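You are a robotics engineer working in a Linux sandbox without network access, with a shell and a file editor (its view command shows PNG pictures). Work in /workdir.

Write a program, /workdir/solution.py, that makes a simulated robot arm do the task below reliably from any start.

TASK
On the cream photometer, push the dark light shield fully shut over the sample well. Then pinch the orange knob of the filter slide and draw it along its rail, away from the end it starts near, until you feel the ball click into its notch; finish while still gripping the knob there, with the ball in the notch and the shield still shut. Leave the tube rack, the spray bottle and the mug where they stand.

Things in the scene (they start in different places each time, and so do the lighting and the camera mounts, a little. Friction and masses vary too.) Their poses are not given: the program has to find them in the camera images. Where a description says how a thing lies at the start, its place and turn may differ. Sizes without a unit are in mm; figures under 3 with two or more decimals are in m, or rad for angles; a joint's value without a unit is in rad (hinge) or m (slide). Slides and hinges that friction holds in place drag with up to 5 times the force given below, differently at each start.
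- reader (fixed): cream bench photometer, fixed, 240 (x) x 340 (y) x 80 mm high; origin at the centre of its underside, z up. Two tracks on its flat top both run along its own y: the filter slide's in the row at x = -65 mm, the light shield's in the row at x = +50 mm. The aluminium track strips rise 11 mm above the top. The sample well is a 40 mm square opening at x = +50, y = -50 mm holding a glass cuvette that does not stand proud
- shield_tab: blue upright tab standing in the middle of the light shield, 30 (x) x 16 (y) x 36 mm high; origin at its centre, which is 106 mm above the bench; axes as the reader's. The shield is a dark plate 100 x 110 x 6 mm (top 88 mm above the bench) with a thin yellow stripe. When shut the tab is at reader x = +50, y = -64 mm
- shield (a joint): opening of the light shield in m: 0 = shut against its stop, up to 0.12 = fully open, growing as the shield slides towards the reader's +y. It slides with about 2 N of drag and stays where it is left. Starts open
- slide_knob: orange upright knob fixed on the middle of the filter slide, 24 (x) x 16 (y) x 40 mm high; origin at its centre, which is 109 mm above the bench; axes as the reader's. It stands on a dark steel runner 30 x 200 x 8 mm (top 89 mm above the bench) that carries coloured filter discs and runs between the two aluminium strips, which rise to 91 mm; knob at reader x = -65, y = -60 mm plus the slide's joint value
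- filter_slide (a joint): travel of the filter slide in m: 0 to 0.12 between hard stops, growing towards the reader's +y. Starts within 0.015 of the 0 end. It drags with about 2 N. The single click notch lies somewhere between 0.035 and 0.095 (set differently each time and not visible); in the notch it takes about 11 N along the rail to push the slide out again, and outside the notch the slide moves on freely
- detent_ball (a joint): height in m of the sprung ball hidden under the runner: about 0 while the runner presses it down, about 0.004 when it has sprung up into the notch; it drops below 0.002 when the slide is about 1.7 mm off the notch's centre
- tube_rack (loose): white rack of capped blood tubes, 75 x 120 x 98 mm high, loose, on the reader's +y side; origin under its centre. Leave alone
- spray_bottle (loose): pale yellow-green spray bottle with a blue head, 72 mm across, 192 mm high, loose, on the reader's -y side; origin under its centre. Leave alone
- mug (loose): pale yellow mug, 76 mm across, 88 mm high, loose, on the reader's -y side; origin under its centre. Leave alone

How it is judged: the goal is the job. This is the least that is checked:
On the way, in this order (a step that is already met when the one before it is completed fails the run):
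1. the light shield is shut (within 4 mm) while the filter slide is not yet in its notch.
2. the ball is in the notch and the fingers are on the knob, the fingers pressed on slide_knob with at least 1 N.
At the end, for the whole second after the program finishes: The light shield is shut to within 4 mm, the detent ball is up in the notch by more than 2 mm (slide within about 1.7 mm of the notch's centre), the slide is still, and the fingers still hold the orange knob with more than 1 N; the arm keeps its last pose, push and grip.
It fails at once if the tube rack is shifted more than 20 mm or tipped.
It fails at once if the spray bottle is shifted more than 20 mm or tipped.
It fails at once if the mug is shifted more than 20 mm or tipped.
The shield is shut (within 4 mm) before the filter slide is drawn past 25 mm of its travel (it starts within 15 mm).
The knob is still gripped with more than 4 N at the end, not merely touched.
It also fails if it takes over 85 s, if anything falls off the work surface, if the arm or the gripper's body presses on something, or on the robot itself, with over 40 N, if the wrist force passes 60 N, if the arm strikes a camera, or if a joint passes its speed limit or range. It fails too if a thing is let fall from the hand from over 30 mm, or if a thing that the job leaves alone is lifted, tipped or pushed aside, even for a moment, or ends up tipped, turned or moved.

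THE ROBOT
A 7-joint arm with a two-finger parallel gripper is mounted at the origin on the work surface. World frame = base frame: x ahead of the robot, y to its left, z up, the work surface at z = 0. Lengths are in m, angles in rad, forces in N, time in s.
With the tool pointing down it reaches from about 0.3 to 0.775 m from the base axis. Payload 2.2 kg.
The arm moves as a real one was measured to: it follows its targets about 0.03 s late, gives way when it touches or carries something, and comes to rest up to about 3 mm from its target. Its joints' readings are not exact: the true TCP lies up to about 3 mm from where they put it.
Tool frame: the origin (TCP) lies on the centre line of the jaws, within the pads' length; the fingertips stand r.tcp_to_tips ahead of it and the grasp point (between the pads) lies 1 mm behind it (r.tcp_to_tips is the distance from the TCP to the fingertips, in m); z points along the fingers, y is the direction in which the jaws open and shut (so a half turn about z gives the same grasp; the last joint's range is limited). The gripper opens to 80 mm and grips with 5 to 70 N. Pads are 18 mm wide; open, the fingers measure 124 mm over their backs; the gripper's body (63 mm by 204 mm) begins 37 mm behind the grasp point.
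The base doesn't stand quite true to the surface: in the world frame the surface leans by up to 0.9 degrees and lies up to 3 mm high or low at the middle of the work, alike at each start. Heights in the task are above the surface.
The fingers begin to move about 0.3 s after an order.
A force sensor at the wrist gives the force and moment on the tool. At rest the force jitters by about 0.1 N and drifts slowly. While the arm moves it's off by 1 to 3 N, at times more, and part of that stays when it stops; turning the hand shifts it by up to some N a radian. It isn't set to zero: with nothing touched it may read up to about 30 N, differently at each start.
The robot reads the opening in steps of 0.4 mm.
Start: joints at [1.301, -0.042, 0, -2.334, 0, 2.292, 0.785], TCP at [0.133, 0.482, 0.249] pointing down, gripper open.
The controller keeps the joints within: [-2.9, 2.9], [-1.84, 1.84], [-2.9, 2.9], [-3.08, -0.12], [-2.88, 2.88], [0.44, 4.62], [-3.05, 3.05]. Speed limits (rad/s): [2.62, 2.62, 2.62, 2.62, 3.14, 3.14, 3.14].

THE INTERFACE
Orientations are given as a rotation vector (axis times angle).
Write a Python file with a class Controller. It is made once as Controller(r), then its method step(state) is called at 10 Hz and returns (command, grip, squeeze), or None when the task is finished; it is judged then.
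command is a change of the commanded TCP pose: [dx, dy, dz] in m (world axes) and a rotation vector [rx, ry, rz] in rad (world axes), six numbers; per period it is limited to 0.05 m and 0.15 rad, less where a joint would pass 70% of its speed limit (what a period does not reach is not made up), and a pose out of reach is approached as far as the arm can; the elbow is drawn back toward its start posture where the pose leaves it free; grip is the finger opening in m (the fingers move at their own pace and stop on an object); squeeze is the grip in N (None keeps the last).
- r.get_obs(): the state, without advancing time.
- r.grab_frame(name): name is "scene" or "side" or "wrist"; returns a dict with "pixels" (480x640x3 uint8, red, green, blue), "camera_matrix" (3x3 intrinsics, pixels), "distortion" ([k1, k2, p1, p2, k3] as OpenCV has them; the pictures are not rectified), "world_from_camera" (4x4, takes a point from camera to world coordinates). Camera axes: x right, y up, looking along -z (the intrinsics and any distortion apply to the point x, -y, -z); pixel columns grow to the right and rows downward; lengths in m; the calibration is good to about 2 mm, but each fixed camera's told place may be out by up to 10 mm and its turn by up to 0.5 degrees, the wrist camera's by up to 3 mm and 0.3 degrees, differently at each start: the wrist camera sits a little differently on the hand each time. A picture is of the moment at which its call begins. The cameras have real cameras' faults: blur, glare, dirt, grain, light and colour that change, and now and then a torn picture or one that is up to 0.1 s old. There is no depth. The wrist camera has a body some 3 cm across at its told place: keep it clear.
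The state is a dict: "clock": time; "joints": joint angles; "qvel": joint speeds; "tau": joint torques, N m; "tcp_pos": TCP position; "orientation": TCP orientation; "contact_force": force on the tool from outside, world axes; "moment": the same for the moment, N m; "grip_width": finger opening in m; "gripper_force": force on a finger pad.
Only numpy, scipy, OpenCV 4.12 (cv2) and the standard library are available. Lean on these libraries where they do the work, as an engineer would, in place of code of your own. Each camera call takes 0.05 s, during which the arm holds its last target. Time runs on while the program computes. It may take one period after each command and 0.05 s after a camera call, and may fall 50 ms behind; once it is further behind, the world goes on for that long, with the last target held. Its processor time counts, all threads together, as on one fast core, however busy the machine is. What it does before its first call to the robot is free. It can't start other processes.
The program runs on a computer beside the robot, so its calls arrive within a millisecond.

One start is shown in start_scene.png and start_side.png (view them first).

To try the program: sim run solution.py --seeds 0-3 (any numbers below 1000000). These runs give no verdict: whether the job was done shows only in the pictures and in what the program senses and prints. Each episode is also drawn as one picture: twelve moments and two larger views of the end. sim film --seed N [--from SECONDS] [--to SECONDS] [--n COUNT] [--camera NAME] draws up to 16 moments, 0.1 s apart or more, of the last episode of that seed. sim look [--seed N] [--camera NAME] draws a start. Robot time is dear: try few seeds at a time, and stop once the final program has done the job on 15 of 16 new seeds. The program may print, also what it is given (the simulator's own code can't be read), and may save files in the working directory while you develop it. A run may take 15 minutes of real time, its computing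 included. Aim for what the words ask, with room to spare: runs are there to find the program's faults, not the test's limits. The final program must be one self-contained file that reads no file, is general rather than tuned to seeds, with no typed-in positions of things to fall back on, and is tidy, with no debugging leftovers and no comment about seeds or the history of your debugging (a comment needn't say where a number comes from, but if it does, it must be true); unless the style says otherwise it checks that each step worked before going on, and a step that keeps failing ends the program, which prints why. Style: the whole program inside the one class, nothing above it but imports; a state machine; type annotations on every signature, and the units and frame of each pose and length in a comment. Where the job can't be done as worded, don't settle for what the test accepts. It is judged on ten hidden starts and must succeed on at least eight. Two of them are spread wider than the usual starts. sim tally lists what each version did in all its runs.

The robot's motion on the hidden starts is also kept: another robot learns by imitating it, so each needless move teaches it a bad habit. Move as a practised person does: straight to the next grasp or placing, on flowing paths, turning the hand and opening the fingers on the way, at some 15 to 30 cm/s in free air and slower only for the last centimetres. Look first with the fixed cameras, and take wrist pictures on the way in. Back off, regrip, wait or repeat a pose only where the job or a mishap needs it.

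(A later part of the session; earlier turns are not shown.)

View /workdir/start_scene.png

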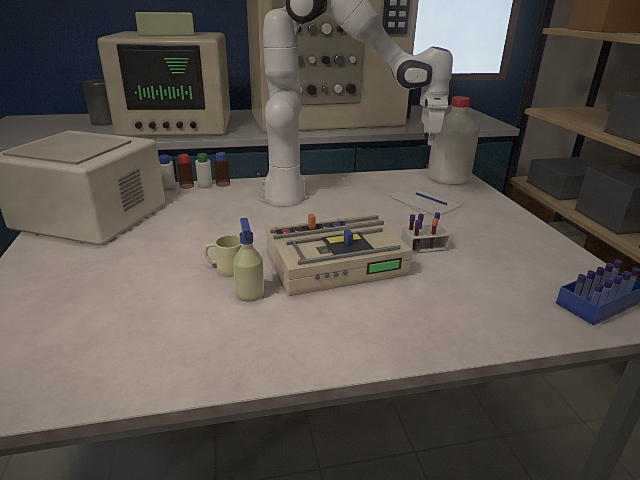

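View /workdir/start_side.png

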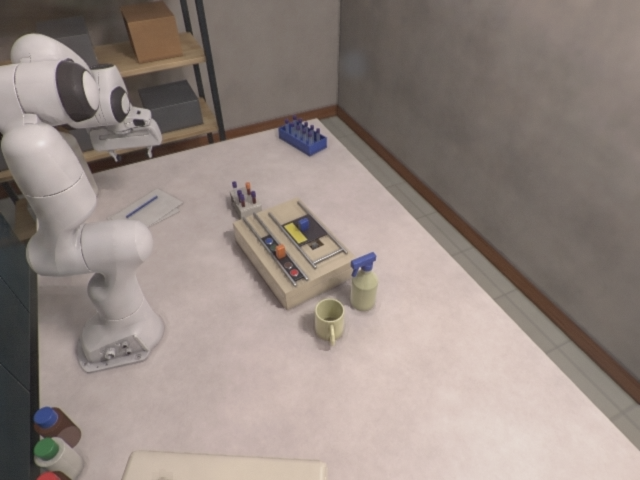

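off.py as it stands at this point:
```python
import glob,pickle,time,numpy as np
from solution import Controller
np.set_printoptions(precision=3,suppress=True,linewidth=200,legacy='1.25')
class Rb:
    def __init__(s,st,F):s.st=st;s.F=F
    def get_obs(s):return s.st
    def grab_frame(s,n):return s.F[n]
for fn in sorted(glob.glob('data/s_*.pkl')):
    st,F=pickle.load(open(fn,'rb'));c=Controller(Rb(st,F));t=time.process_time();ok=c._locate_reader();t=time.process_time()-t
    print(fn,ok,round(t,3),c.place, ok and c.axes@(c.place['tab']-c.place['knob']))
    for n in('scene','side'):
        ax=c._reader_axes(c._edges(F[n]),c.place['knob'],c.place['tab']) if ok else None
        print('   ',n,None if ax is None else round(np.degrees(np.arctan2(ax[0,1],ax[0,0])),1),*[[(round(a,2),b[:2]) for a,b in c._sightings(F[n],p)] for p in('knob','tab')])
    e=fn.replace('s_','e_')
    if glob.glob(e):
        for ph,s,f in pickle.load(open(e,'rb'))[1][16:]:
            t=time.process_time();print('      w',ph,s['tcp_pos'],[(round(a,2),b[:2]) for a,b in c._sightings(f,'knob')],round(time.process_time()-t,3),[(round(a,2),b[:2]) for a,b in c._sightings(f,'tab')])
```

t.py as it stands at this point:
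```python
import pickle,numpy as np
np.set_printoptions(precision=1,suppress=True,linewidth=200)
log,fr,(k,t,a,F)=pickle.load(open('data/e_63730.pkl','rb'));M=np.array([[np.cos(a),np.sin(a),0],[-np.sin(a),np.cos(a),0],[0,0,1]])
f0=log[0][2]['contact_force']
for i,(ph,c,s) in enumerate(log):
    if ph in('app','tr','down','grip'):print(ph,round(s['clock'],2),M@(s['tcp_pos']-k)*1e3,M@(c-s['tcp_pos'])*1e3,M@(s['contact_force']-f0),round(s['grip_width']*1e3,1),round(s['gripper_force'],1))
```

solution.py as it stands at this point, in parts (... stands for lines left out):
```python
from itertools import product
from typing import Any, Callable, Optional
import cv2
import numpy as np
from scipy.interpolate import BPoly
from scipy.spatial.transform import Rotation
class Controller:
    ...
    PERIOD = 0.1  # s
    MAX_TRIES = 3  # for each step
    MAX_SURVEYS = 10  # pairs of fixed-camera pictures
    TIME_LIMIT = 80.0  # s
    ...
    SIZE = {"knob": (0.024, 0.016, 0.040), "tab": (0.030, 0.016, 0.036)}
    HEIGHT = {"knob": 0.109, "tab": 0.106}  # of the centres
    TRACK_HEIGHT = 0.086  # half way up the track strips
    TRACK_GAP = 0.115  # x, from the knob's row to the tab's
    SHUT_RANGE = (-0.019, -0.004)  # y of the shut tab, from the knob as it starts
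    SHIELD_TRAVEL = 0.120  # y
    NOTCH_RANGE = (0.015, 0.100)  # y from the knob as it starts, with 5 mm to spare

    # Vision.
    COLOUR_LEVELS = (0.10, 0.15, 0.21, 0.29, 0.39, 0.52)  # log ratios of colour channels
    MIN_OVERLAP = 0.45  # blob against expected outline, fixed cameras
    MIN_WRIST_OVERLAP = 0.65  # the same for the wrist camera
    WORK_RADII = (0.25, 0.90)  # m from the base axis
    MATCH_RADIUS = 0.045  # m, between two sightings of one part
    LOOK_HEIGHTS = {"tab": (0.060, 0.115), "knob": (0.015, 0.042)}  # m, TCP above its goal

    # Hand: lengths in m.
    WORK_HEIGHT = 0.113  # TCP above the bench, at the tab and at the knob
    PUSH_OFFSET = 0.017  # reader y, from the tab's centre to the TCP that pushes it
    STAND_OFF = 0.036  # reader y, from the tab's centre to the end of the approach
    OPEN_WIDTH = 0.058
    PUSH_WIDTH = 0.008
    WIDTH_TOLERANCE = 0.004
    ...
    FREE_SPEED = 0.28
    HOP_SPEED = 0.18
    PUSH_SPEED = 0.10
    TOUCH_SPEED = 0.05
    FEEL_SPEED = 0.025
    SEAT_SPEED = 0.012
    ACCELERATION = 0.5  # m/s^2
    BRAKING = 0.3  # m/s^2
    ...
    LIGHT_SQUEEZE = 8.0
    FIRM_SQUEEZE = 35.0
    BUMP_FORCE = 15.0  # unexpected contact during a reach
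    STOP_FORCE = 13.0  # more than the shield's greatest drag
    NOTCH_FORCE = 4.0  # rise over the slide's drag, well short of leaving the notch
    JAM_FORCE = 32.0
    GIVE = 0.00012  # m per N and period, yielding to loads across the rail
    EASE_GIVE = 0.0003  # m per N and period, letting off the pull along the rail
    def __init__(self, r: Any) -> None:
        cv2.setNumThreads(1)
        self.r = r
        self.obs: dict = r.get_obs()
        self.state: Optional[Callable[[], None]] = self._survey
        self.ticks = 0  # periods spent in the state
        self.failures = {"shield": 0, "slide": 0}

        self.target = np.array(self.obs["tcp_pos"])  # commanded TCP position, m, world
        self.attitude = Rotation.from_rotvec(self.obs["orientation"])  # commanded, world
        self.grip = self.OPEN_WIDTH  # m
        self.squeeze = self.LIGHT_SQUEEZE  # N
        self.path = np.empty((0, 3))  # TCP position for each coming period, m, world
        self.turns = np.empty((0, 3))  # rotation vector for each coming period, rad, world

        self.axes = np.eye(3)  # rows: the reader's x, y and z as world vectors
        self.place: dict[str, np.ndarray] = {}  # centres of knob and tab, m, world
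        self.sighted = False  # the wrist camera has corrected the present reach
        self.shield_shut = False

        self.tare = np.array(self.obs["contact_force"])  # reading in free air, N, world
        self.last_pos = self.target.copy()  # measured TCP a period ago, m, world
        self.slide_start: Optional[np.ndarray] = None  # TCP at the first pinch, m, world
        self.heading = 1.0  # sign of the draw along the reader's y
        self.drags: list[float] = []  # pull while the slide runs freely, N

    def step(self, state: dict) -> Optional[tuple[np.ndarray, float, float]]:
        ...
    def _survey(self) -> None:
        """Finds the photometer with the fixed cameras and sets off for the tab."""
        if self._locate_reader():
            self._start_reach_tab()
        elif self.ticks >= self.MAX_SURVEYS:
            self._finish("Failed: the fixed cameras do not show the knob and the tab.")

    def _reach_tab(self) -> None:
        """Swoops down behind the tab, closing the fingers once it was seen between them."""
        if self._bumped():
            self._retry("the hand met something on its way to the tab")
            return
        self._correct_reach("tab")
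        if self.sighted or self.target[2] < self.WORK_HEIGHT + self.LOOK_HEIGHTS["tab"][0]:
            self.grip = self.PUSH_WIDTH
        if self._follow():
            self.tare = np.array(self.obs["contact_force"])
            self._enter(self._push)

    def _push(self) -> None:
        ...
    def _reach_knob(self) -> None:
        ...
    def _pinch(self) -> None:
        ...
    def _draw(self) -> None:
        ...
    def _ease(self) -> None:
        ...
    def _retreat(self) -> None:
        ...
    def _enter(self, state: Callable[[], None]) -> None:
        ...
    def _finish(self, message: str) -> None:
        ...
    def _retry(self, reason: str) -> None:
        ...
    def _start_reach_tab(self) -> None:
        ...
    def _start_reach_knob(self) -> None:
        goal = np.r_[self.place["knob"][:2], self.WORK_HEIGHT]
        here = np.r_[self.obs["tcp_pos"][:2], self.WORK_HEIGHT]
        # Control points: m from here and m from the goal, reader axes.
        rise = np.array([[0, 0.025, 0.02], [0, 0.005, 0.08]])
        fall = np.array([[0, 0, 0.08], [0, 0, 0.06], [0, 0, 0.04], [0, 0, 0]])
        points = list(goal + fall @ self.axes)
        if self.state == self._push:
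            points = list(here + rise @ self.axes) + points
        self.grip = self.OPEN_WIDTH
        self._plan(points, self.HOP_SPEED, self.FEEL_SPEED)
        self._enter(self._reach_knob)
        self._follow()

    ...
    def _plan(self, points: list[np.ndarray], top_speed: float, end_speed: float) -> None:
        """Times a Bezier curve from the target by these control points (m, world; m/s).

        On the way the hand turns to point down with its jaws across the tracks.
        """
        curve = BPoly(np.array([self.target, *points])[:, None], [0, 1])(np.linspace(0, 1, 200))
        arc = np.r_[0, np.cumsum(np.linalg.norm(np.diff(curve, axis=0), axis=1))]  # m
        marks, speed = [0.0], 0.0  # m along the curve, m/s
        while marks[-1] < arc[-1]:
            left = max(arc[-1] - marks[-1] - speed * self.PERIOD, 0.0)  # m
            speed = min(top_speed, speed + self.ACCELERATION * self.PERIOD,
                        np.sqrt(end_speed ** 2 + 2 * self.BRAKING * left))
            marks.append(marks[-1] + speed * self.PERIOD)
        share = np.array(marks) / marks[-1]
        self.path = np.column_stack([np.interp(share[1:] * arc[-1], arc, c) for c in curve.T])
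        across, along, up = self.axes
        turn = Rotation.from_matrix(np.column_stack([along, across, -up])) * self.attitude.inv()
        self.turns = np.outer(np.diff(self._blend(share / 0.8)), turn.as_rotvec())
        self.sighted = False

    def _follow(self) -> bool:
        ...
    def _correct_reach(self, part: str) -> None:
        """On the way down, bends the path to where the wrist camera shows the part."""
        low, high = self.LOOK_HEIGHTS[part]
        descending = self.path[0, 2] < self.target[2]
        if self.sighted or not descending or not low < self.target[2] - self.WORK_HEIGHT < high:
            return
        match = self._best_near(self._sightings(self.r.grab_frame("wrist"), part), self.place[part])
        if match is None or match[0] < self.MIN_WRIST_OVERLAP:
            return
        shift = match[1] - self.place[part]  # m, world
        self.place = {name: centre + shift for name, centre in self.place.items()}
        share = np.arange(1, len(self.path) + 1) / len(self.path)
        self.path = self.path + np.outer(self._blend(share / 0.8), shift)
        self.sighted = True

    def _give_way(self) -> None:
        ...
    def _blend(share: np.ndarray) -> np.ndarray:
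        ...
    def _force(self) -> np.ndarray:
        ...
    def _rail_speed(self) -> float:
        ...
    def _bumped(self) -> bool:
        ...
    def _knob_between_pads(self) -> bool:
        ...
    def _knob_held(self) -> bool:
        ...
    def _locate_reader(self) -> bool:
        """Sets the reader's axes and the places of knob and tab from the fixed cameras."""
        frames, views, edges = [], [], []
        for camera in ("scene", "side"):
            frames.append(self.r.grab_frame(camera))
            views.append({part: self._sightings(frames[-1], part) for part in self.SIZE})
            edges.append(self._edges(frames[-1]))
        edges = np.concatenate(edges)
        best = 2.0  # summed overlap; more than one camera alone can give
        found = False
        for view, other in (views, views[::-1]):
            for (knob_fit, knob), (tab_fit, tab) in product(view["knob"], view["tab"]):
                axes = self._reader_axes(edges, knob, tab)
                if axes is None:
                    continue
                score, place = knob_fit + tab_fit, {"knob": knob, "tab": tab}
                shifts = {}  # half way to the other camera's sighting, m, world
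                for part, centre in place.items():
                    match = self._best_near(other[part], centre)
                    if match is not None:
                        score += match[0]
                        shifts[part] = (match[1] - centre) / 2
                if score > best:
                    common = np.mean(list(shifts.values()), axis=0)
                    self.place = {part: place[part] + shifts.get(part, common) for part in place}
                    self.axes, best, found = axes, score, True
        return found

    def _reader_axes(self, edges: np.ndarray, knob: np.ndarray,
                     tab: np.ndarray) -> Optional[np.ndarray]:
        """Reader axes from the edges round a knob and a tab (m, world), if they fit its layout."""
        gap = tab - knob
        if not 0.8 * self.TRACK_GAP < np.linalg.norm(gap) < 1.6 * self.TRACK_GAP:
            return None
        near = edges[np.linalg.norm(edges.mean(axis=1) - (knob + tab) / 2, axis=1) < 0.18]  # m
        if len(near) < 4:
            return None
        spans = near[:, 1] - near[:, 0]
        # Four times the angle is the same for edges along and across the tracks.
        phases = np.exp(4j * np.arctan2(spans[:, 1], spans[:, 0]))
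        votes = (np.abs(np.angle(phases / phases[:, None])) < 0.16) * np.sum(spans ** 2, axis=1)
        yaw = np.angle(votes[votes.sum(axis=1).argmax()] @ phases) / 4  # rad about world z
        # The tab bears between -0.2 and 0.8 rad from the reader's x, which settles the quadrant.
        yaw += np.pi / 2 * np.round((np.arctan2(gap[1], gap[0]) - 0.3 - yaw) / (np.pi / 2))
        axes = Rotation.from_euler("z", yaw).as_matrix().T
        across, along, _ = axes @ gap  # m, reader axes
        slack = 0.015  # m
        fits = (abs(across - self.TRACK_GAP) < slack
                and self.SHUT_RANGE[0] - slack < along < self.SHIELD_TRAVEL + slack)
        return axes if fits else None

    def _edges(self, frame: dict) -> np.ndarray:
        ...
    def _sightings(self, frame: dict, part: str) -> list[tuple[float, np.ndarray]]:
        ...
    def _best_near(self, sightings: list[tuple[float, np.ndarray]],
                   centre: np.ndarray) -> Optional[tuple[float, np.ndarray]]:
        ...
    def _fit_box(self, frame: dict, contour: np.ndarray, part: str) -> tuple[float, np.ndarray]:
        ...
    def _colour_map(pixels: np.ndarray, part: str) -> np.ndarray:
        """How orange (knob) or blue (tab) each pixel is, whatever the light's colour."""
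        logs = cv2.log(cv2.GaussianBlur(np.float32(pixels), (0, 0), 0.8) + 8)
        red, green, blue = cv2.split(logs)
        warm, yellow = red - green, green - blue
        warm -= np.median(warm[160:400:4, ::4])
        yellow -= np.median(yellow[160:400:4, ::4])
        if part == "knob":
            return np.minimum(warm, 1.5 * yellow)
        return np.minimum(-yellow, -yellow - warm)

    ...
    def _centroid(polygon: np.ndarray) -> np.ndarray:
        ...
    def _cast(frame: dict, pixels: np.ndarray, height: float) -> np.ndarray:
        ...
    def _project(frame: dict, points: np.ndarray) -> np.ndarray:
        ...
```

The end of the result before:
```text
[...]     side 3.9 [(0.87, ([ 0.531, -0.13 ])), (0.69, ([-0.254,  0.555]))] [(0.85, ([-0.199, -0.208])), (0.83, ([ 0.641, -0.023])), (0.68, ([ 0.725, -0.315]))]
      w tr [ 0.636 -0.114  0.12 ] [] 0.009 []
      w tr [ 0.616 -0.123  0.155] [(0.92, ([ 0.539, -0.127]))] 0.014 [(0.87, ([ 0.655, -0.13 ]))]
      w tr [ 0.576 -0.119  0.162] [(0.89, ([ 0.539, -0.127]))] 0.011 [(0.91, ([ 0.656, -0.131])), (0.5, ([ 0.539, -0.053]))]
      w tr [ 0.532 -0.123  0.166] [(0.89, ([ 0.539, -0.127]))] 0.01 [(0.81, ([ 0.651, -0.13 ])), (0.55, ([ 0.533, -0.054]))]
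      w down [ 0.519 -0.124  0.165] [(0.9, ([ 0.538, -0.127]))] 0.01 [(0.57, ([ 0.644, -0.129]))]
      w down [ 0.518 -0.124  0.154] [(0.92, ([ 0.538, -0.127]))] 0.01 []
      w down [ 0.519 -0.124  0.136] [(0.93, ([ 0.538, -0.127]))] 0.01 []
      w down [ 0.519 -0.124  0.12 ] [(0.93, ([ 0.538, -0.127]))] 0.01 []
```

```bash
cd /workdir; cat > off2.py <<'E'
import glob,pickle,cv2,numpy as np
from solution import Controller
class Rb:
    def __init__(s,st,F):s.st=st;s.F=F
    def get_obs(s):return s.st
    def grab_frame(s,n):return s.F[n]
cols=[]
for tag,n in(('10305','scene'),('66068','scene'),('63730','side'),('69112','side'),('26856','scene'),('40779','scene')):
    st,F=pickle.load(open(f'data/s_{tag}.pkl','rb'));c=Controller(Rb(st,F));c._locate_reader()
    u,v=c._project(F[n],c.place['knob'][None])[0].astype(int);sl=np.s_[v-22:v+22,u-22:u+22]
    px=F[n]['pixels'];l=np.log(cv2.GaussianBlur(np.float32(px),(0,0),.8)+8);w=l[...,0]-l[...,1];y=l[...,1]-l[...,2]
    w-=np.median(w[160:400]);y-=np.median(y[160:400])
    ims=[px[sl][...,::-1]]+[cv2.applyColorMap(np.uint8(np.clip(m[sl]/.6,0,1)*255),cv2.COLORMAP_TURBO) for m in(c._colour_map(px,'knob'),w,y)]
    cols.append(cv2.resize(np.vstack(ims),None,fx=5,fy=5,interpolation=0))
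cv2.imwrite('p.png',np.hstack(cols))
E
python3 off2.py
```

View /workdir/p.png

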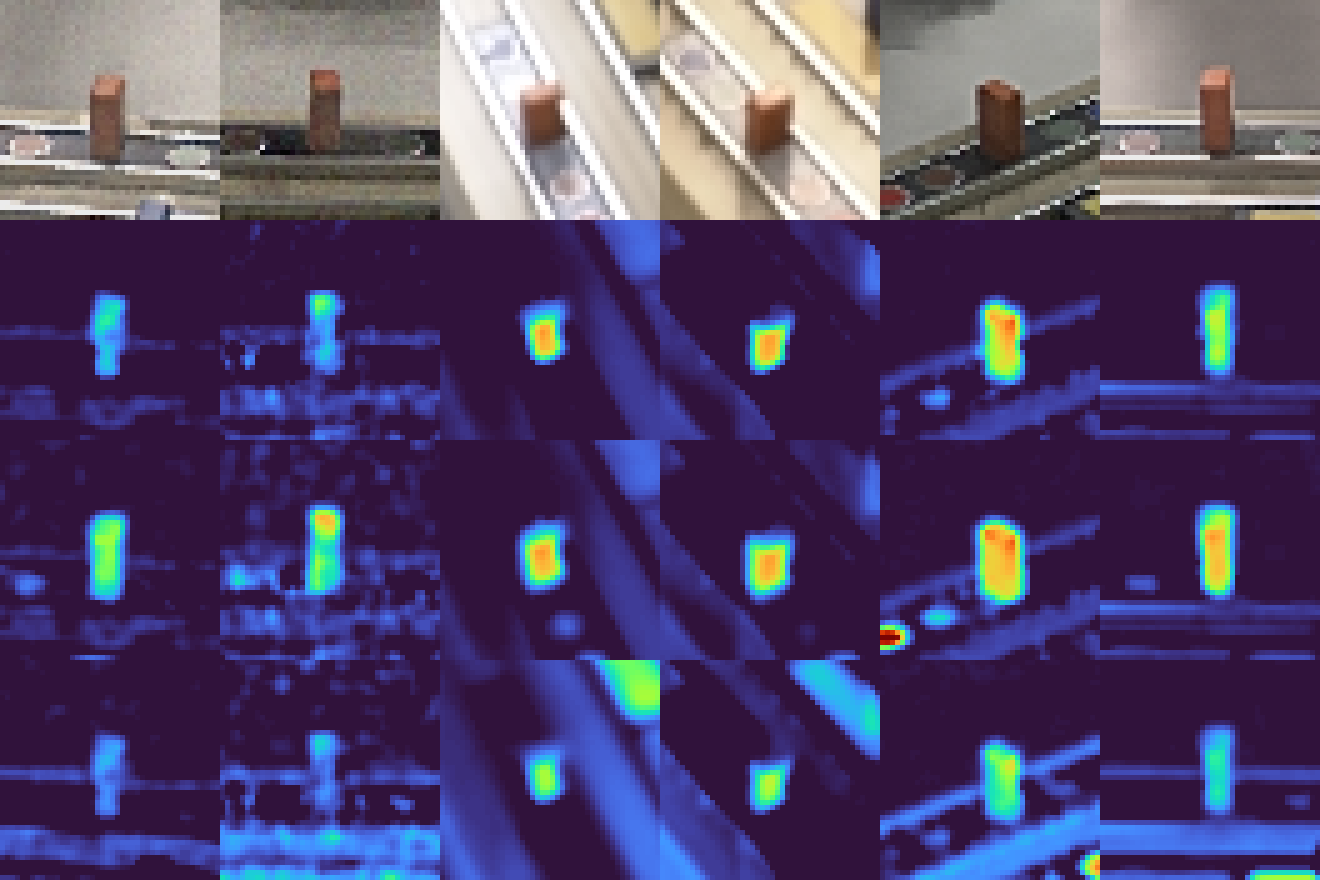

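```bash
cd /workdir; python3 - <<'E'
s=open('solution.py').read()
def rep(a,b):
    global s
    assert s.count(a)==1,a
    s=s.replace(a,b)
rep("np.minimum(warm, 1.5 * yellow)","np.minimum(warm, 1.5 * yellow + 0.12)")
rep("""    MIN_OVERLAP = 0.45  # blob against expected outline, fixed cameras
    MIN_WRIST_OVERLAP = 0.65  # the same for the wrist camera
""","""    MIN_OVERLAP = 0.35  # of a blob with a part's outline, to count as a sighting
    FAIR_OVERLAP = 0.5  # to steer by a wrist picture
    GOOD_OVERLAP = 0.75  # to take no further wrist picture
""")
rep("self.sighted = False  # the wrist camera has corrected the present reach","self.overlap = 0.0  # of the best wrist sighting during the present reach")
rep("if self.sighted or self.target[2] < self.WORK_HEIGHT + self.LOOK_HEIGHTS[\"tab\"][0]:","too_low = self.target[2] < self.WORK_HEIGHT + self.LOOK_HEIGHTS[\"tab\"][0]\n        if self.overlap > self.GOOD_OVERLAP or too_low:")
rep("        self.sighted = False\n","        self.overlap = 0.0\n")
rep("""        descending = self.path[0, 2] < self.target[2]
        if self.sighted or not descending or not low < self.target[2] - self.WORK_HEIGHT < high:
""","""        descending = self.path[0, 2] < self.target[2]
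        in_view = descending and low < self.target[2] - self.WORK_HEIGHT < high
        if not in_view or self.overlap > self.GOOD_OVERLAP:
""")
rep("match[0] < self.MIN_WRIST_OVERLAP","match[0] < max(self.FAIR_OVERLAP, self.overlap)")
rep("self.sighted = True","self.overlap = match[0]")
a=s.index("        frames, views, edges = ");b=s.index("    def _reader_axes")
s=s[:a]+'''        views, edges = [], np.empty((0, 2, 3))
        for camera in ("scene", "side"):
            frame = self.r.grab_frame(camera)
            views.append({part: self._sightings(frame, part) for part in self.SIZE})
            edges = np.concatenate([edges, self._edges(frame)])
        layouts = []
        for view, other in (views, views[::-1]):
            for (knob_fit, knob), (tab_fit, tab) in product(view["knob"], view["tab"]):
                axes = self._reader_axes(edges, knob, tab)
                if axes is None:
                    continue
                support, place = self._merge({"knob": knob, "tab": tab}, other)
                if support > 0:
                    layouts.append((knob_fit + tab_fit + support, axes, place))
        if layouts:
            _, self.axes, self.place = max(layouts, key=lambda layout: layout[0])
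        return bool(layouts)

    def _merge(self, place: dict[str, np.ndarray],
               view: dict[str, list]) -> tuple[float, dict[str, np.ndarray]]:
        """A second camera's support for these places, and the mean places (m, world)."""
        support, shifts = 0.0, {}  # shifts to the second camera's sightings, m, world
        for part, centre in place.items():
            match = self._best_near(view[part], centre)
            if match is not None:
                support += match[0]
                shifts[part] = match[1] - centre
        if not shifts:
            return 0.0, place
        # A camera's mounting error shifts both parts alike; a mistaken blob does not.
        common = np.mean(list(shifts.values()), axis=0)
        support -= sum(np.linalg.norm(shift - common) for shift in shifts.values()) / self.MATCH_RADIUS
        return support, {part: place[part] + shifts.get(part, common) / 2 for part in place}

'''+s[b:]
rep("        support -= sum(np.linalg.norm(shift - common) for shift in shifts.values()) / self.MATCH_RADIUS\n","        scatter = sum(np.linalg.norm(shift - common) for shift in shifts.values())  # m\n        support -= scatter / self.MATCH_RADIUS\n")
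rep("MATCH_RADIUS = 0.045","MATCH_RADIUS = 0.055")
rep("""        here = np.r_[self.obs["tcp_pos"][:2], self.WORK_HEIGHT]
        # Control points: m from here and m from the goal, reader axes.
        rise = np.array([[0, 0.025, 0.02], [0, 0.005, 0.08]])""","""        # Control points: m from the start and m from the goal, reader axes.
        rise = np.array([[0, 0.012, 0.03], [0, 0.005, 0.07]])""")
rep("            points = list(here + rise @ self.axes) + points","            self.target = np.array(self.obs[\"tcp_pos\"])  # takes the load off the tab\n            points = list(self.target + rise @ self.axes) + points")
open('solution.py','w').write(s)
E
python3 off.py | sed 's/array//g' | grep -v '   w ' | cut -c1-150
cat > wrap.py <<'E'

import pickle
Base=Controller
class Rw:
    def __init__(s,r):s.r=r;s.fr=[]
    def get_obs(s):return s.r.get_obs()
    def grab_frame(s,n):
        f=s.r.grab_frame(n);s.fr.append((n,f));return f
class Controller(Base):
    def __init__(s,r):
        super().__init__(Rw(r));s.log=[];np.set_printoptions(precision=1,suppress=True)
    def _enter(s,st):
        x=''
        if st.__name__=='_reach_tab':x=f"yaw {np.degrees(np.arctan2(s.axes[0,1],s.axes[0,0])):.0f} tab {s.place['tab']*1e3}"
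        print(f"{s.obs['clock']:.2f} {st.__name__}",s.axes@(s.obs['tcp_pos']-s.place['knob'])*1e3,'F',s._force(),x);super()._enter(st)
    def _correct_reach(s,p):
        n=len(s.r.fr);a=s.place[p].copy();super()._correct_reach(p)
        if len(s.r.fr)>n:print('   look',p,round(s.overlap,2),s.axes@(s.place[p]-a)*1e3)
    def step(s,st):
        s.log.append((s.state.__name__,s.target.copy(),st));c=super().step(st)
        if c is None:
            tag="%05d"%(int(abs(s.r.fr[0][1]['world_from_camera'][0][3])*1e7)%100000)
            print(tag,'end F',s._force(),'grip',round(st['gripper_force'],1),'travel',None if s.slide_start is None else s.axes@(st['tcp_pos']-s.slide_start)*1e3)
            pickle.dump((s.log,s.r.fr,s.axes,s.place),open(f'data/r_{tag}.pkl','wb'))
        return c
E
cat solution.py wrap.py > dev.py; sim run dev.py --seeds 0-3
```

```text
data/s_10305.pkl True 0.148 {'knob': ([ 0.55 , -0.045,  0.109]), 'tab': ([ 0.678, -0.045,  0.106])} [ 0.119  0.047 -0.003]
    scene -21.9 [(0.63, ([ 0.548, -0.049])), (0.47, ([-0.095, -0.356])), (0.36, ([-0.052, -0.353]))] [(0.7, ([-0.24 , -0.443])), (0.64, ([ 0.675, -0.0
    side -20.8 [(0.84, ([ 0.553, -0.041])), (0.71, ([-0.162, -0.356])), (0.57, ([-0.21 , -0.336])), (0.51, ([-0.175, -0.228])), (0.51, ([ 0.546, -0.05
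data/s_13454.pkl True 0.141 {'knob': ([0.479, 0.031, 0.109]), 'tab': ([0.616, 0.015, 0.106])} [ 0.117  0.074 -0.003]
    scene -39.3 [(0.91, ([0.478, 0.035])), (0.62, ([-0.057, -0.331])), (0.39, ([-0.077, -0.339]))] [(0.83, ([0.613, 0.013])), (0.8, ([-0.285, -0.428])
    side -37.9 [(0.78, ([0.48 , 0.027])), (0.71, ([-0.177, -0.348])), (0.53, ([ 0.562, -0.061])), (0.46, ([-0.182, -0.237])), (0.4, ([-0.009,  0.797])
data/s_14602.pkl True 0.139 {'knob': ([ 0.519, -0.117,  0.109]), 'tab': ([ 0.672, -0.079,  0.106])} [ 0.12   0.102 -0.003]
    scene -26.9 [(0.88, ([ 0.524, -0.12 ])), (0.42, ([-0.049, -0.333])), (0.4, ([0.826, 0.123]))] [(0.87, ([ 0.675, -0.081])), (0.72, ([-0.23 , -0.422
    side -25.6 [(0.87, ([ 0.516, -0.114])), (0.7, ([-0.297,  0.617])), (0.51, ([-0.027,  0.837])), (0.5, ([-0.172, -0.342])), (0.5, ([-0.183, -0.224])
data/s_23557.pkl True 0.142 {'knob': ([0.53 , 0.07 , 0.109]), 'tab': ([0.673, 0.085, 0.106])} [ 0.123  0.075 -0.003]
    scene -26.1 [(0.93, ([0.526, 0.064])), (0.55, ([-0.072, -0.357])), (0.44, ([0.797, 0.307]))] [(0.8, ([0.666, 0.079])), (0.68, ([ 0.4  , -0.174])),
    side -24.6 [(0.88, ([0.534, 0.077])), (0.67, ([-0.171, -0.361])), (0.5, ([-0.229,  0.469])), (0.49, ([-0.215, -0.347])), (0.46, ([-0.181, -0.233])
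data/s_26856.pkl True 0.139 {'knob': ([ 0.486, -0.066,  0.109]), 'tab': ([0.569, 0.025, 0.106])} [ 0.116  0.04  -0.003]
    scene 29.1 [(0.79, ([ 0.495, -0.063])), (0.41, ([-0.02 , -0.335])), (0.37, ([-0.034, -0.348]))] [(0.73, ([0.577, 0.027])), (0.66, ([-0.22 , -0.433
    side 29.1 [(0.88, ([ 0.477, -0.07 ])), (0.52, ([-0.178, -0.242])), (0.5, ([-0.247,  0.581])), (0.37, ([-0.286,  0.772]))] [(0.78, ([-0.192, -0.215
data/s_33597.pkl True 0.107 {'knob': ([0.535, 0.003, 0.109]), 'tab': ([0.651, 0.077, 0.106])} [ 0.117  0.074 -0.003]
    scene -0.2 [(0.86, ([0.539, 0.001]))] [(0.82, ([0.655, 0.076])), (0.5, ([-0.286, -0.33 ])), (0.49, ([ 0.372, -0.756])), (0.47, ([-0.234, -0.431]))
    side 0.8 [(0.91, ([0.531, 0.004])), (0.6, ([-0.18 , -0.235])), (0.47, ([0.604, 0.057]))] [(0.85, ([-0.2  , -0.206])), (0.84, ([0.648, 0.079])), (0
data/s_37692.pkl True 0.11 {'knob': ([0.491, 0.053, 0.109]), 'tab': ([0.59 , 0.15 , 0.106])} [ 0.115  0.077 -0.003]
    scene 8.9 [(0.86, ([0.509, 0.06 ])), (0.35, ([-0.023, -0.345]))] [(0.77, ([0.609, 0.153])), (0.75, ([-0.163,  0.628])), (0.69, ([0.538, 0.345])), 
    side 11.3 [(0.9, ([0.471, 0.047])), (0.62, ([-0.237,  0.513])), (0.57, ([-0.306,  0.637])), (0.52, ([-0.182, -0.245])), (0.47, ([-0.187, -0.349]))
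data/s_40779.pkl True 0.128 {'knob': ([ 0.506, -0.029,  0.109]), 'tab': ([0.64 , 0.009, 0.106])} [ 0.119  0.071 -0.003]
    scene -15.7 [(0.84, ([ 0.498, -0.026])), (0.36, ([0.758, 0.263]))] [(0.77, ([0.634, 0.011])), (0.62, ([-0.299, -0.447])), (0.58, ([ 0.342, -0.782]
    side -13.8 [(0.87, ([ 0.514, -0.031])), (0.46, ([-0.19, -0.24])), (0.4, ([-0.221, -0.353])), (0.4, ([ 0.425, -0.276])), (0.35, ([-0.223,  0.121]))
data/s_63730.pkl True 0.119 {'knob': ([0.446, 0.016, 0.109]), 'tab': ([0.563, 0.095, 0.106])} [ 0.111  0.087 -0.003]
    scene -4.2 [(0.75, ([0.447, 0.014])), (0.49, ([0.622, 0.324])), (0.47, ([-0.045, -0.339])), (0.38, ([0.577, 0.06 ])), (0.38, ([0.21, 0.79]))] [(0.
    side -4.0 [(0.61, ([0.444, 0.018])), (0.54, ([-0.162, -0.237])), (0.52, ([-0.171, -0.337])), (0.45, ([-0.004,  0.798])), (0.39, ([-0.247,  0.556])
data/s_66068.pkl True 0.118 {'knob': ([0.552, 0.111, 0.109]), 'tab': ([0.694, 0.194, 0.106])} [ 0.12   0.112 -0.003]
    scene -13.6 [(0.79, ([0.553, 0.107])), (0.46, ([0.345, 0.788])), (0.39, ([0.42 , 0.779]))] [(0.86, ([0.697, 0.189])), (0.7, ([-0.269, -0.447])), (
    side -12.0 [(0.85, ([0.551, 0.116])), (0.66, ([-0.292,  0.814])), (0.62, ([-0.019,  0.82 ])), (0.53, ([-0.182, -0.235])), (0.37, ([-0.007,  0.809]
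data/s_69112.pkl True 0.123 {'knob': ([ 0.575, -0.095,  0.109]), 'tab': ([ 0.689, -0.043,  0.106])} [ 0.118  0.044 -0.003]
    scene 3.1 [(0.85, ([ 0.582, -0.091])), (0.51, ([-0.021, -0.348])), (0.45, ([0.701, 0.234])), (0.39, ([ 0.695, -0.017])), (0.38, ([0.22 , 0.772]))]
    side 4.5 [(0.54, ([-0.172, -0.24 ])), (0.54, ([-0.267,  0.777])), (0.53, ([ 0.568, -0.098]))] [(0.86, ([-0.187, -0.212])), (0.73, ([ 0.771, -0.248
data/s_84888.pkl True 0.092 {'knob': ([ 0.521, -0.127,  0.109]), 'tab': ([ 0.635, -0.02 ,  0.106])} [ 0.121  0.1   -0.003]
    scene 3.2 [(0.87, ([ 0.513, -0.124]))] [(0.83, ([ 0.63 , -0.017])), (0.77, ([ 0.524, -0.374])), (0.68, ([-0.289,  0.188])), (0.61, ([-0.185,  0.33
    side 3.9 [(0.89, ([ 0.529, -0.131])), (0.74, ([-0.255,  0.556])), (0.59, ([-0.177, -0.238])), (0.38, ([-0.172, -0.351]))] [(0.85, ([-0.199, -0.208
seed 0: ran (14.1 s)
  peaks (forces smoothed over 0.04 s; joint_speed as a share of its limit): {'wrist_N': 13.76, 'joint_speed': 0.27}
  printed:
    0.00 _reach_tab [-349.5  631.2  139.6] F [0. 0. 0.] yaw 4 tab [635.3 -19.8 106. ]
       look tab 0.88 [8.8 1.6 0. ]
    3.55 _push [120.  139.9   9.4] F [0. 0. 0.] 
    6.25 _reach_knob [121.5   4.2   4.8] F [-0.5 14.9  2.1] 
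       look knob 0.96 [ 8.3 -3.1 -0. ]
    7.90 _pinch [-0.3  0.6  7.3] F [0. 0. 0.] 
    8.50 _draw [-0.6  0.7  4. ] F [-1.9 -0.1  0.7] 
    12.40 _ease [0.  0.  3.1] F [ -1.2 -12.2  -1.3] 
    Done: shield shut, ball in its notch, knob held.
    84888 end F [-0.  -2.8 -1.1] grip 35.0 travel [-0.7 82.  -0.9]
seed 1: ran (11.8 s)
  peaks (forces smoothed over 0.04 s; joint_speed as a share of its limit): {'wrist_N': 15.66, 'joint_speed': 0.38}
  printed:
    0.00 _reach_tab [-43.8 649.3 139.6] F [0. 0. 0.] yaw 29 tab [568.6  25.2 106. ]
       look tab 0.95 [-4.7 12.3 -0. ]
    3.15 _push [115.2  79.    9.4] F [0. 0. 0.] 
    5.25 _reach_knob [116.3   2.9   5.3] F [-3.9 15.7  4.9] 
       look knob 0.91 [ 0.8 -4.5  0. ]
    6.90 _pinch [0.  0.7 7.7] F [0. 0. 0.] 
    7.50 _draw [1.8 0.6 4.4] F [ 3.2 -0.  -0.8] 
    10.10 _ease [0. 0. 4.] F [  1.6 -12.2  -2.6] 
    Done: shield shut, ball in its notch, knob held.
    26856 end F [ 2.  -2.3 -1.3] grip 35.0 travel [-0.2 52.4 -0.3]
seed 2: ran (12.6 s)
  peaks (forces smoothed over 0.04 s; joint_speed as a share of its limit): {'wrist_N': 12.92, 'joint_speed': 0.24}
  printed:
    0.00 _reach_tab [-344.7  441.7  139.6] F [0. 0. 0.] yaw -4 tab [563.1  94.9 106. ]
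       look tab 0.92 [-6.9 -5.1 -0. ]
    3.05 _push [111.4 125.5   9.3] F [0. 0. 0.] 
    5.35 _reach_knob [112.7   9.4   5. ] F [ 0.4 14.5  1.9] 
       look knob 0.91 [-3.1 -1.8  0. ]
    7.00 _pinch [0.  0.4 8.1] F [0. 0. 0.] 
    7.60 _draw [-0.6  0.5  4. ] F [-2.8 -0.5  1.3] 
    11.00 _ease [0.  0.  3.2] F [-0.8 -9.  -0.6] 
    Done: shield shut, ball in its notch, knob held.
    63730 end F [-1.9 -3.6 -0.7] grip 35.0 travel [-0.4 74.8 -0.8]
seed 3: ran (12.4 s)
  peaks (forces smoothed over 0.04 s; joint_speed as a share of its limit): {'wrist_N': 14.33, 'joint_speed': 0.28}
  printed:
    0.00 _reach_tab [-401.8  604.2  139.6] F [0. 0. 0.] yaw 4 tab [689.1 -42.7 106. ]
       look tab 0.95 [-7.2  8.6  0. ]
    3.65 _push [117.3  83.5   8.8] F [0. 0. 0.] 
    5.85 _reach_knob [118.    1.3   4.9] F [-1.3 15.8  2.2] 
       look knob 0.96 [ 3.2 -1.1  0. ]
    7.50 _pinch [-0.4  0.8  7.4] F [0. 0. 0.] 
    8.10 _draw [-0.2  0.7  4.1] F [-0.5 -0.   0.5] 
    10.70 _ease [0.  0.  3.5] F [ -1.2 -12.   -0.8] 
    Done: shield shut, ball in its notch, knob held.
    69112 end F [-0.1 -2.7 -0.7] grip 35.0 travel [-0.5 50.4 -0.5]
seed 0 drawn, picture: /workdir/pics/film_19_0.png
seed 1 drawn, picture: /workdir/pics/film_19_1.png
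seed 2 drawn, picture: /workdir/pics/film_19_2.png
seed 3 drawn, picture: /workdir/pics/film_19_3.png
4 run
```

View /workdir/pics/film_19_1.png

```bash
cd /workdir; cat > t.py <<'E'
import pickle,numpy as np,sys
np.set_printoptions(precision=1,suppress=True,linewidth=200)
log,fr,M,pl=pickle.load(open(f'data/r_{sys.argv[1]}.pkl','rb'))
f0=log[0][2]['contact_force'];k=[l for l in log if l[0]=='_draw'][0][2]['tcp_pos']*[1,1,0];p=log[0][2]
for i,(ph,c,s) in enumerate(log):
    print(ph,round(s['clock'],2),M@(s['tcp_pos']-k)*1e3,'v',int(1e3*np.linalg.norm(s['tcp_pos']-p['tcp_pos'])/max(.01,s['clock']-p['clock'])),M@(s['contact_force']-f0),round(s['grip_width']*1e3,1),round(s['gripper_force'],1));p=s
E
python3 t.py 26856
python3 - <<'E'
import pickle,numpy as np
for tag in('84888','26856','63730'):
    log,fr,M,pl=pickle.load(open(f'data/r_{tag}.pkl','rb'));e=pickle.load(open(f'data/e_{tag}.pkl','rb'))[0]
    L=[l[2] for l in e if l[0] in('draw','back')];y=np.array([(l['tcp_pos']-L[0]['tcp_pos'])@M[1] for l in L]);f=np.array([l['contact_force']@M[1] for l in L])
    print(tag,'notch walls',y[f.argmax()]*1e3,y[f.argmin()]*1e3)
E
```

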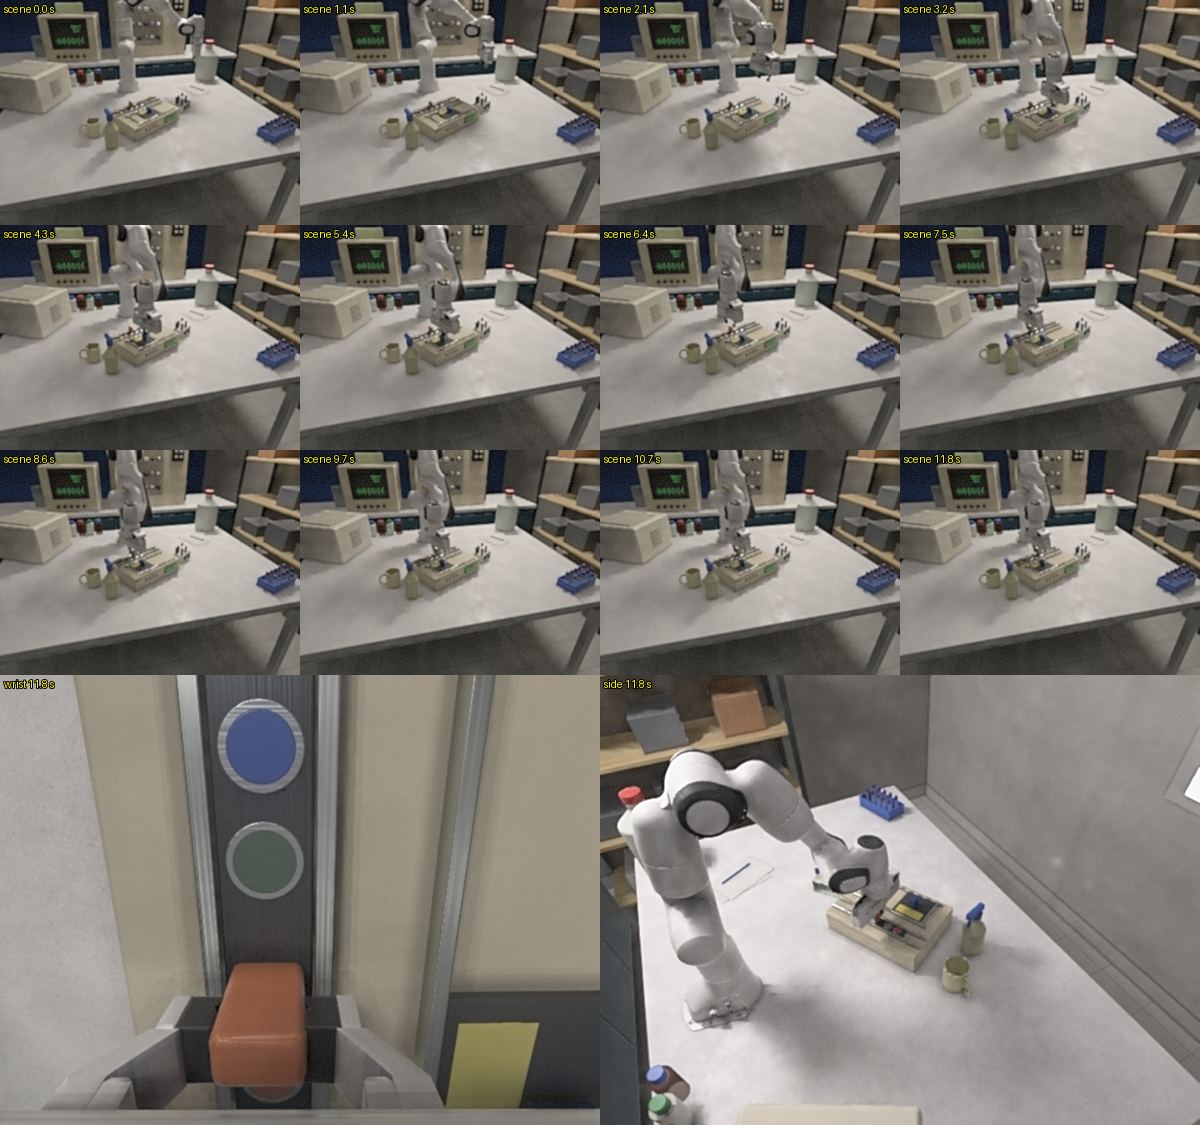

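```text
_survey 0.0 [-41.7 640.9 248.6] v 0 [0. 0. 0.] 80.6 0.0
_reach_tab 0.2 [-40.7 639.6 248.5] v 8 [-0.3  0.9  0. ] 80.6 0.0
_reach_tab 0.3 [-37.5 632.2 248.4] v 80 [-0.3  1.1 -0. ] 80.6 0.0
_reach_tab 0.4 [-32.8 618.2 249.5] v 148 [0.2 0.3 0.5] 80.6 0.0
_reach_tab 0.5 [-27.4 600.1 251.3] v 190 [0.3 1.3 0.8] 74.3 0.0
_reach_tab 0.6 [-20.6 577.7 252.6] v 234 [0.  1.  0.1] 64.8 0.0
_reach_tab 0.7 [-12.2 551.  254. ] v 280 [ 0.5  0.4 -1. ] 58.9 0.0
_reach_tab 0.8 [ -3.6 523.1 255.7] v 292 [ 0.1 -0.3  0.3] 58.1 0.0
_reach_tab 0.9 [  4.  496.4 257.1] v 277 [0.4 0.5 0. ] 58.1 0.0
_reach_tab 1.0 [ 11.8 470.2 258.3] v 274 [0.2 0.1 1. ] 58.1 0.0
_reach_tab 1.1 [ 19.9 443.2 259.5] v 282 [-0.4  0.9 -0. ] 58.1 0.0
_reach_tab 1.2 [ 27.8 416.1 260.5] v 281 [ 0.6  0.4 -0.4] 58.1 0.0
_reach_tab 1.3 [ 35.2 389.4 261. ] v 277 [0.3 0.6 1.3] 58.1 0.0
_reach_tab 1.4 [ 42.3 362.5 261.6] v 277 [ 1.6  0.6 -0.4] 58.1 0.0
_reach_tab 1.5 [ 49.5 335.6 262.9] v 279 [0.6 0.4 0. ] 58.1 0.0
_reach_tab 1.6 [ 57.2 308.7 262.8] v 280 [ 1.   2.1 -0.9] 58.1 0.0
_reach_tab 1.7 [ 64.9 281.6 261.6] v 281 [ 0.3  0.7 -0.4] 58.1 0.0
_reach_tab 1.8 [ 72.4 254.6 260.5] v 280 [0.9 1.7 1.3] 58.1 0.0
_reach_tab 1.9 [ 79.8 227.9 258.7] v 278 [1.8 1.  1.1] 58.1 0.0
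_reach_tab 2.0 [ 87.1 201.2 255.1] v 279 [ 1.3  1.  -0.2] 58.1 0.0
_reach_tab 2.1 [ 94.3 174.9 249.7] v 277 [1.5 1.1 0.5] 58.1 0.0
_reach_tab 2.2 [101.2 149.3 241.6] v 277 [ 2.3  1.1 -0.3] 58.1 0.0
_reach_tab 2.3 [107.3 125.3 229.4] v 276 [2.5 0.5 0.9] 58.1 0.0
_reach_tab 2.45 [112.4 108.6 212. ] v 163 [1.  1.9 1.5] 58.1 0.0
_reach_tab 2.55 [114.3  99.2 195.9] v 187 [1.6 1.5 0.9] 58.1 0.0
_reach_tab 2.65 [114.1  89.7 173.4] v 244 [ 1.4 -0.3 -0.1] 58.1 0.0
_reach_tab 2.75 [115.1  88.4 155.9] v 175 [1.4 0.3 0.1] 51.7 0.0
_reach_tab 2.85 [115.3  89.3 144.2] v 117 [2.  1.1 0.3] 42.3 0.0
_reach_tab 2.95 [113.8  87.4 133.9] v 106 [0.7 1.  0.1] 32.4 0.0
_reach_tab 3.05 [112.9  84.7 124.7] v 95 [ 1.   0.2 -0.5] 22.5 0.0
_reach_tab 3.15 [112.6  83.  118.4] v 65 [ 1.5  0.9 -0. ] 12.2 0.0
_push 3.25 [113.   80.8 114.7] v 42 [ 1.9  1.  -0.3] 8.7 0.0
_push 3.35 [113.2  77.1 112.7] v 42 [ 0.6  0.9 -0.5] 7.9 0.0
_push 3.45 [113.7  71.2 113.5] v 60 [1.5 1.1 0.4] 7.9 0.0
_push 3.55 [113.3  65.8 114.1] v 54 [ 1.5  1.  -0.1] 7.9 0.0
_push 3.65 [113.3  60.5 113.8] v 52 [ 1.3  1.2 -0.6] 7.9 0.0
_push 3.75 [113.4  55.3 113.8] v 52 [1.6 5.8 0.1] 7.9 2.4
_push 3.85 [113.4  47.5 113.9] v 77 [1.1 6.9 0.4] 7.9 2.6
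_push 3.95 [113.5  36.4 113.9] v 111 [0.5 5.5 0.1] 7.9 2.5
_push 4.05 [113.6  28.7 114. ] v 76 [0.9 5.  1.6] 7.9 2.3
_push 4.15 [113.6  26.4 114. ] v 22 [0.1 4.9 1.9] 7.9 2.2
_push 4.25 [113.6  25.4 114. ] v 10 [0.1 5.5 1.2] 7.9 2.3
_push 4.35 [113.6  22.9 114. ] v 25 [0.3 5.7 2.1] 7.9 2.3
_push 4.45 [113.6  19.8 114.1] v 30 [0.1 5.3 2.1] 7.9 2.3
_push 4.55 [113.6  17.4 114.1] v 24 [0.5 5.3 2.1] 7.9 2.3
_push 4.65 [113.6  15.1 114.1] v 22 [0.1 5.  2.4] 7.9 2.3
_push 4.75 [113.7  12.6 114.1] v 25 [0.5 5.6 2.3] 7.9 2.3
_push 4.85 [113.7  10.  114.1] v 25 [0.6 5.4 2.3] 7.9 2.3
_push 4.95 [113.7   7.5 114.2] v 24 [-0.1  5.2  2.2] 7.9 2.3
_push 5.05 [113.7   7.1 114.2] v 4 [-1.2  9.4  3.6] 7.9 4.3
_push 5.15 [113.8   7.  114.3] v 1 [-1.5 12.7  4.3] 7.9 5.9
_push 5.25 [113.8   6.8 114.3] v 1 [-2.4 16.5  4.8] 7.9 7.8
_reach_knob 5.35 [113.9   7.5 115. ] v 9 [ 0.5  0.8 -2.2] 7.9 0.4
_reach_knob 5.45 [115.8   9.  122.7] v 80 [ 2.   0.4 -1.3] 7.9 0.0
_reach_knob 5.55 [113.3  11.9 137.2] v 150 [ 2.3  0.4 -0. ] 7.9 0.0
_reach_knob 5.65 [104.6  12.8 153.3] v 183 [ 3.   1.  -0.3] 14.2 0.0
_reach_knob 5.75 [ 89.3  11.  165.2] v 194 [2.5 1.8 0.3] 23.7 0.0
_reach_knob 5.85 [ 71.4   9.3 171.4] v 189 [1.3 0.7 0. ] 33.6 0.0
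_reach_knob 5.95 [ 54.2   8.1 174.8] v 175 [ 1.   1.2 -0.3] 43.8 0.0
_reach_knob 6.05 [ 36.7   6.7 176. ] v 175 [1.7 0.2 1.1] 53.7 0.0
_reach_knob 6.15 [ 18.7   5.2 172.9] v 183 [1.6 0.8 0.7] 57.3 0.0
_reach_knob 6.25 [  3.9   4.3 163.9] v 173 [1.  1.1 1.2] 58.1 0.0
_reach_knob 6.35 [ -3.4   4.3 151. ] v 148 [-0.2  0.7 -0.3] 58.1 0.0
_reach_knob 6.5 [ -2.    4.9 138.4] v 84 [1.9 0.6 0.4] 58.1 0.0
_reach_knob 6.6 [ -2.4   4.  131. ] v 74 [1.5 1.1 0.1] 58.1 0.0
_reach_knob 6.7 [ -3.2   1.8 122.9] v 85 [ 0.   0.2 -0.1] 58.1 0.0
_reach_knob 6.8 [ -2.5   0.4 118.2] v 48 [ 1.3  1.  -1.1] 58.1 0.0
_reach_knob 6.9 [ -1.8   0.1 116.7] v 16 [1.4 0.8 0. ] 58.1 0.0
_pinch 7.0 [ -1.9   0.  115.2] v 15 [1.3 0.8 0.3] 58.1 0.0
_pinch 7.1 [ -2.   -0.  113.2] v 19 [ 1.2  0.7 -0.3] 51.7 0.0
_pinch 7.2 [ -1.7   0.  113.1] v 2 [1.  0.8 0.1] 42.3 0.0
_pinch 7.3 [ -1.4  -0.1 113.2] v 2 [ 1.1  0.7 -0. ] 32.4 0.0
_pinch 7.4 [  0.3  -0.  113.3] v 17 [-9.9 -1.3  9.3] 24.1 8.0
_pinch 7.5 [ -0.    0.  113.4] v 2 [ 4.6  0.8 -0.8] 23.7 35.0
_draw 7.6 [  0.    0.  113.4] v 0 [ 4.9  1.  -1. ] 23.7 35.0
_draw 7.7 [  0.    0.1 113.4] v 1 [ 4.9 -3.  -2.6] 23.7 35.0
_draw 7.8 [  0.    0.3 113.3] v 1 [ 4.6 -6.  -2.8] 23.7 35.0
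_draw 7.9 [  0.    1.6 113.3] v 13 [ 4.4 -6.6 -2.4] 23.7 35.0
_draw 8.0 [  0.    4.7 113.3] v 31 [ 4.  -5.9 -2. ] 23.7 35.0
_draw 8.1 [ -0.    7.4 113.3] v 26 [ 3.6 -6.  -1.9] 23.7 35.0
_draw 8.2 [ -0.    9.7 113.3] v 22 [ 4.  -5.9 -2.3] 23.7 35.0
_draw 8.3 [ -0.   12.1 113.3] v 24 [ 3.1 -6.  -1.4] 23.7 35.0
_draw 8.4 [ -0.   14.6 113.3] v 25 [ 3.5 -6.4 -1.6] 23.7 35.0
_draw 8.5 [ -0.   17.1 113.2] v 24 [ 3.5 -6.3 -1.8] 23.7 35.0
_draw 8.6 [ -0.   19.5 113.2] v 24 [ 3.1 -5.7 -1.9] 23.7 35.0
_draw 8.7 [ -0.   21.9 113.2] v 24 [ 3.  -6.1 -1.8] 23.7 35.0
_draw 8.8 [ -0.1  24.3 113.2] v 24 [ 3.  -6.2 -1.9] 23.7 35.0
_draw 8.9 [ -0.1  26.8 113.2] v 24 [ 3.1 -6.2 -1.6] 23.7 35.0
_draw 9.0 [ -0.1  29.2 113.2] v 24 [ 3.2 -6.4 -1.6] 23.7 35.0
_draw 9.1 [ -0.1  31.6 113.1] v 24 [ 3.  -6.3 -1.6] 23.7 35.0
_draw 9.2 [ -0.1  34.2 113.1] v 25 [ 3.3 -6.2 -1.4] 23.7 35.0
_draw 9.3 [ -0.1  36.7 113.1] v 25 [ 3.3 -6.1 -1.4] 23.7 35.0
_draw 9.4 [ -0.1  39.2 113.1] v 24 [ 2.9 -6.1 -1.9] 23.7 35.0
_draw 9.5 [ -0.1  41.6 113.1] v 24 [ 2.9 -6.2 -1.7] 23.7 35.0
_draw 9.6 [ -0.1  44.1 113.1] v 24 [ 3.  -6.1 -1.2] 23.7 35.0
_draw 9.7 [ -0.1  46.9 113.1] v 27 [ 2.7 -5.  -0.6] 23.7 35.0
_draw 9.8 [ -0.1  51.1 113. ] v 42 [ 1.5 -1.2  1.2] 23.7 35.0
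_draw 9.9 [ -0.2  52.5 113. ] v 14 [ 3.9 -6.9 -3.4] 23.7 35.0
_draw 10.0 [ -0.2  52.6 113. ] v 0 [ 3.  -9.6 -2.2] 23.7 35.0
_draw 10.1 [ -0.2  52.7 113. ] v 0 [  3.  -11.4  -2.6] 23.7 35.1
_ease 10.2 [ -0.2  52.7 113. ] v 0 [  3.3 -12.   -2.3] 23.7 35.1
_ease 10.3 [ -0.2  52.6 113. ] v 1 [ 3.9 -7.7 -2.5] 23.7 35.1
_ease 10.4 [ -0.2  52.5 113. ] v 1 [ 4.1 -3.7 -2.1] 23.7 35.1
_ease 10.5 [ -0.2  52.4 113.1] v 0 [ 3.4 -1.5 -1.3] 23.7 35.0
84888 notch walls 80.3930116069134 82.61246168936287
26856 notch walls 51.078308053074814 53.091269580241175
63730 notch walls 73.69911315877626 75.451489920146
```

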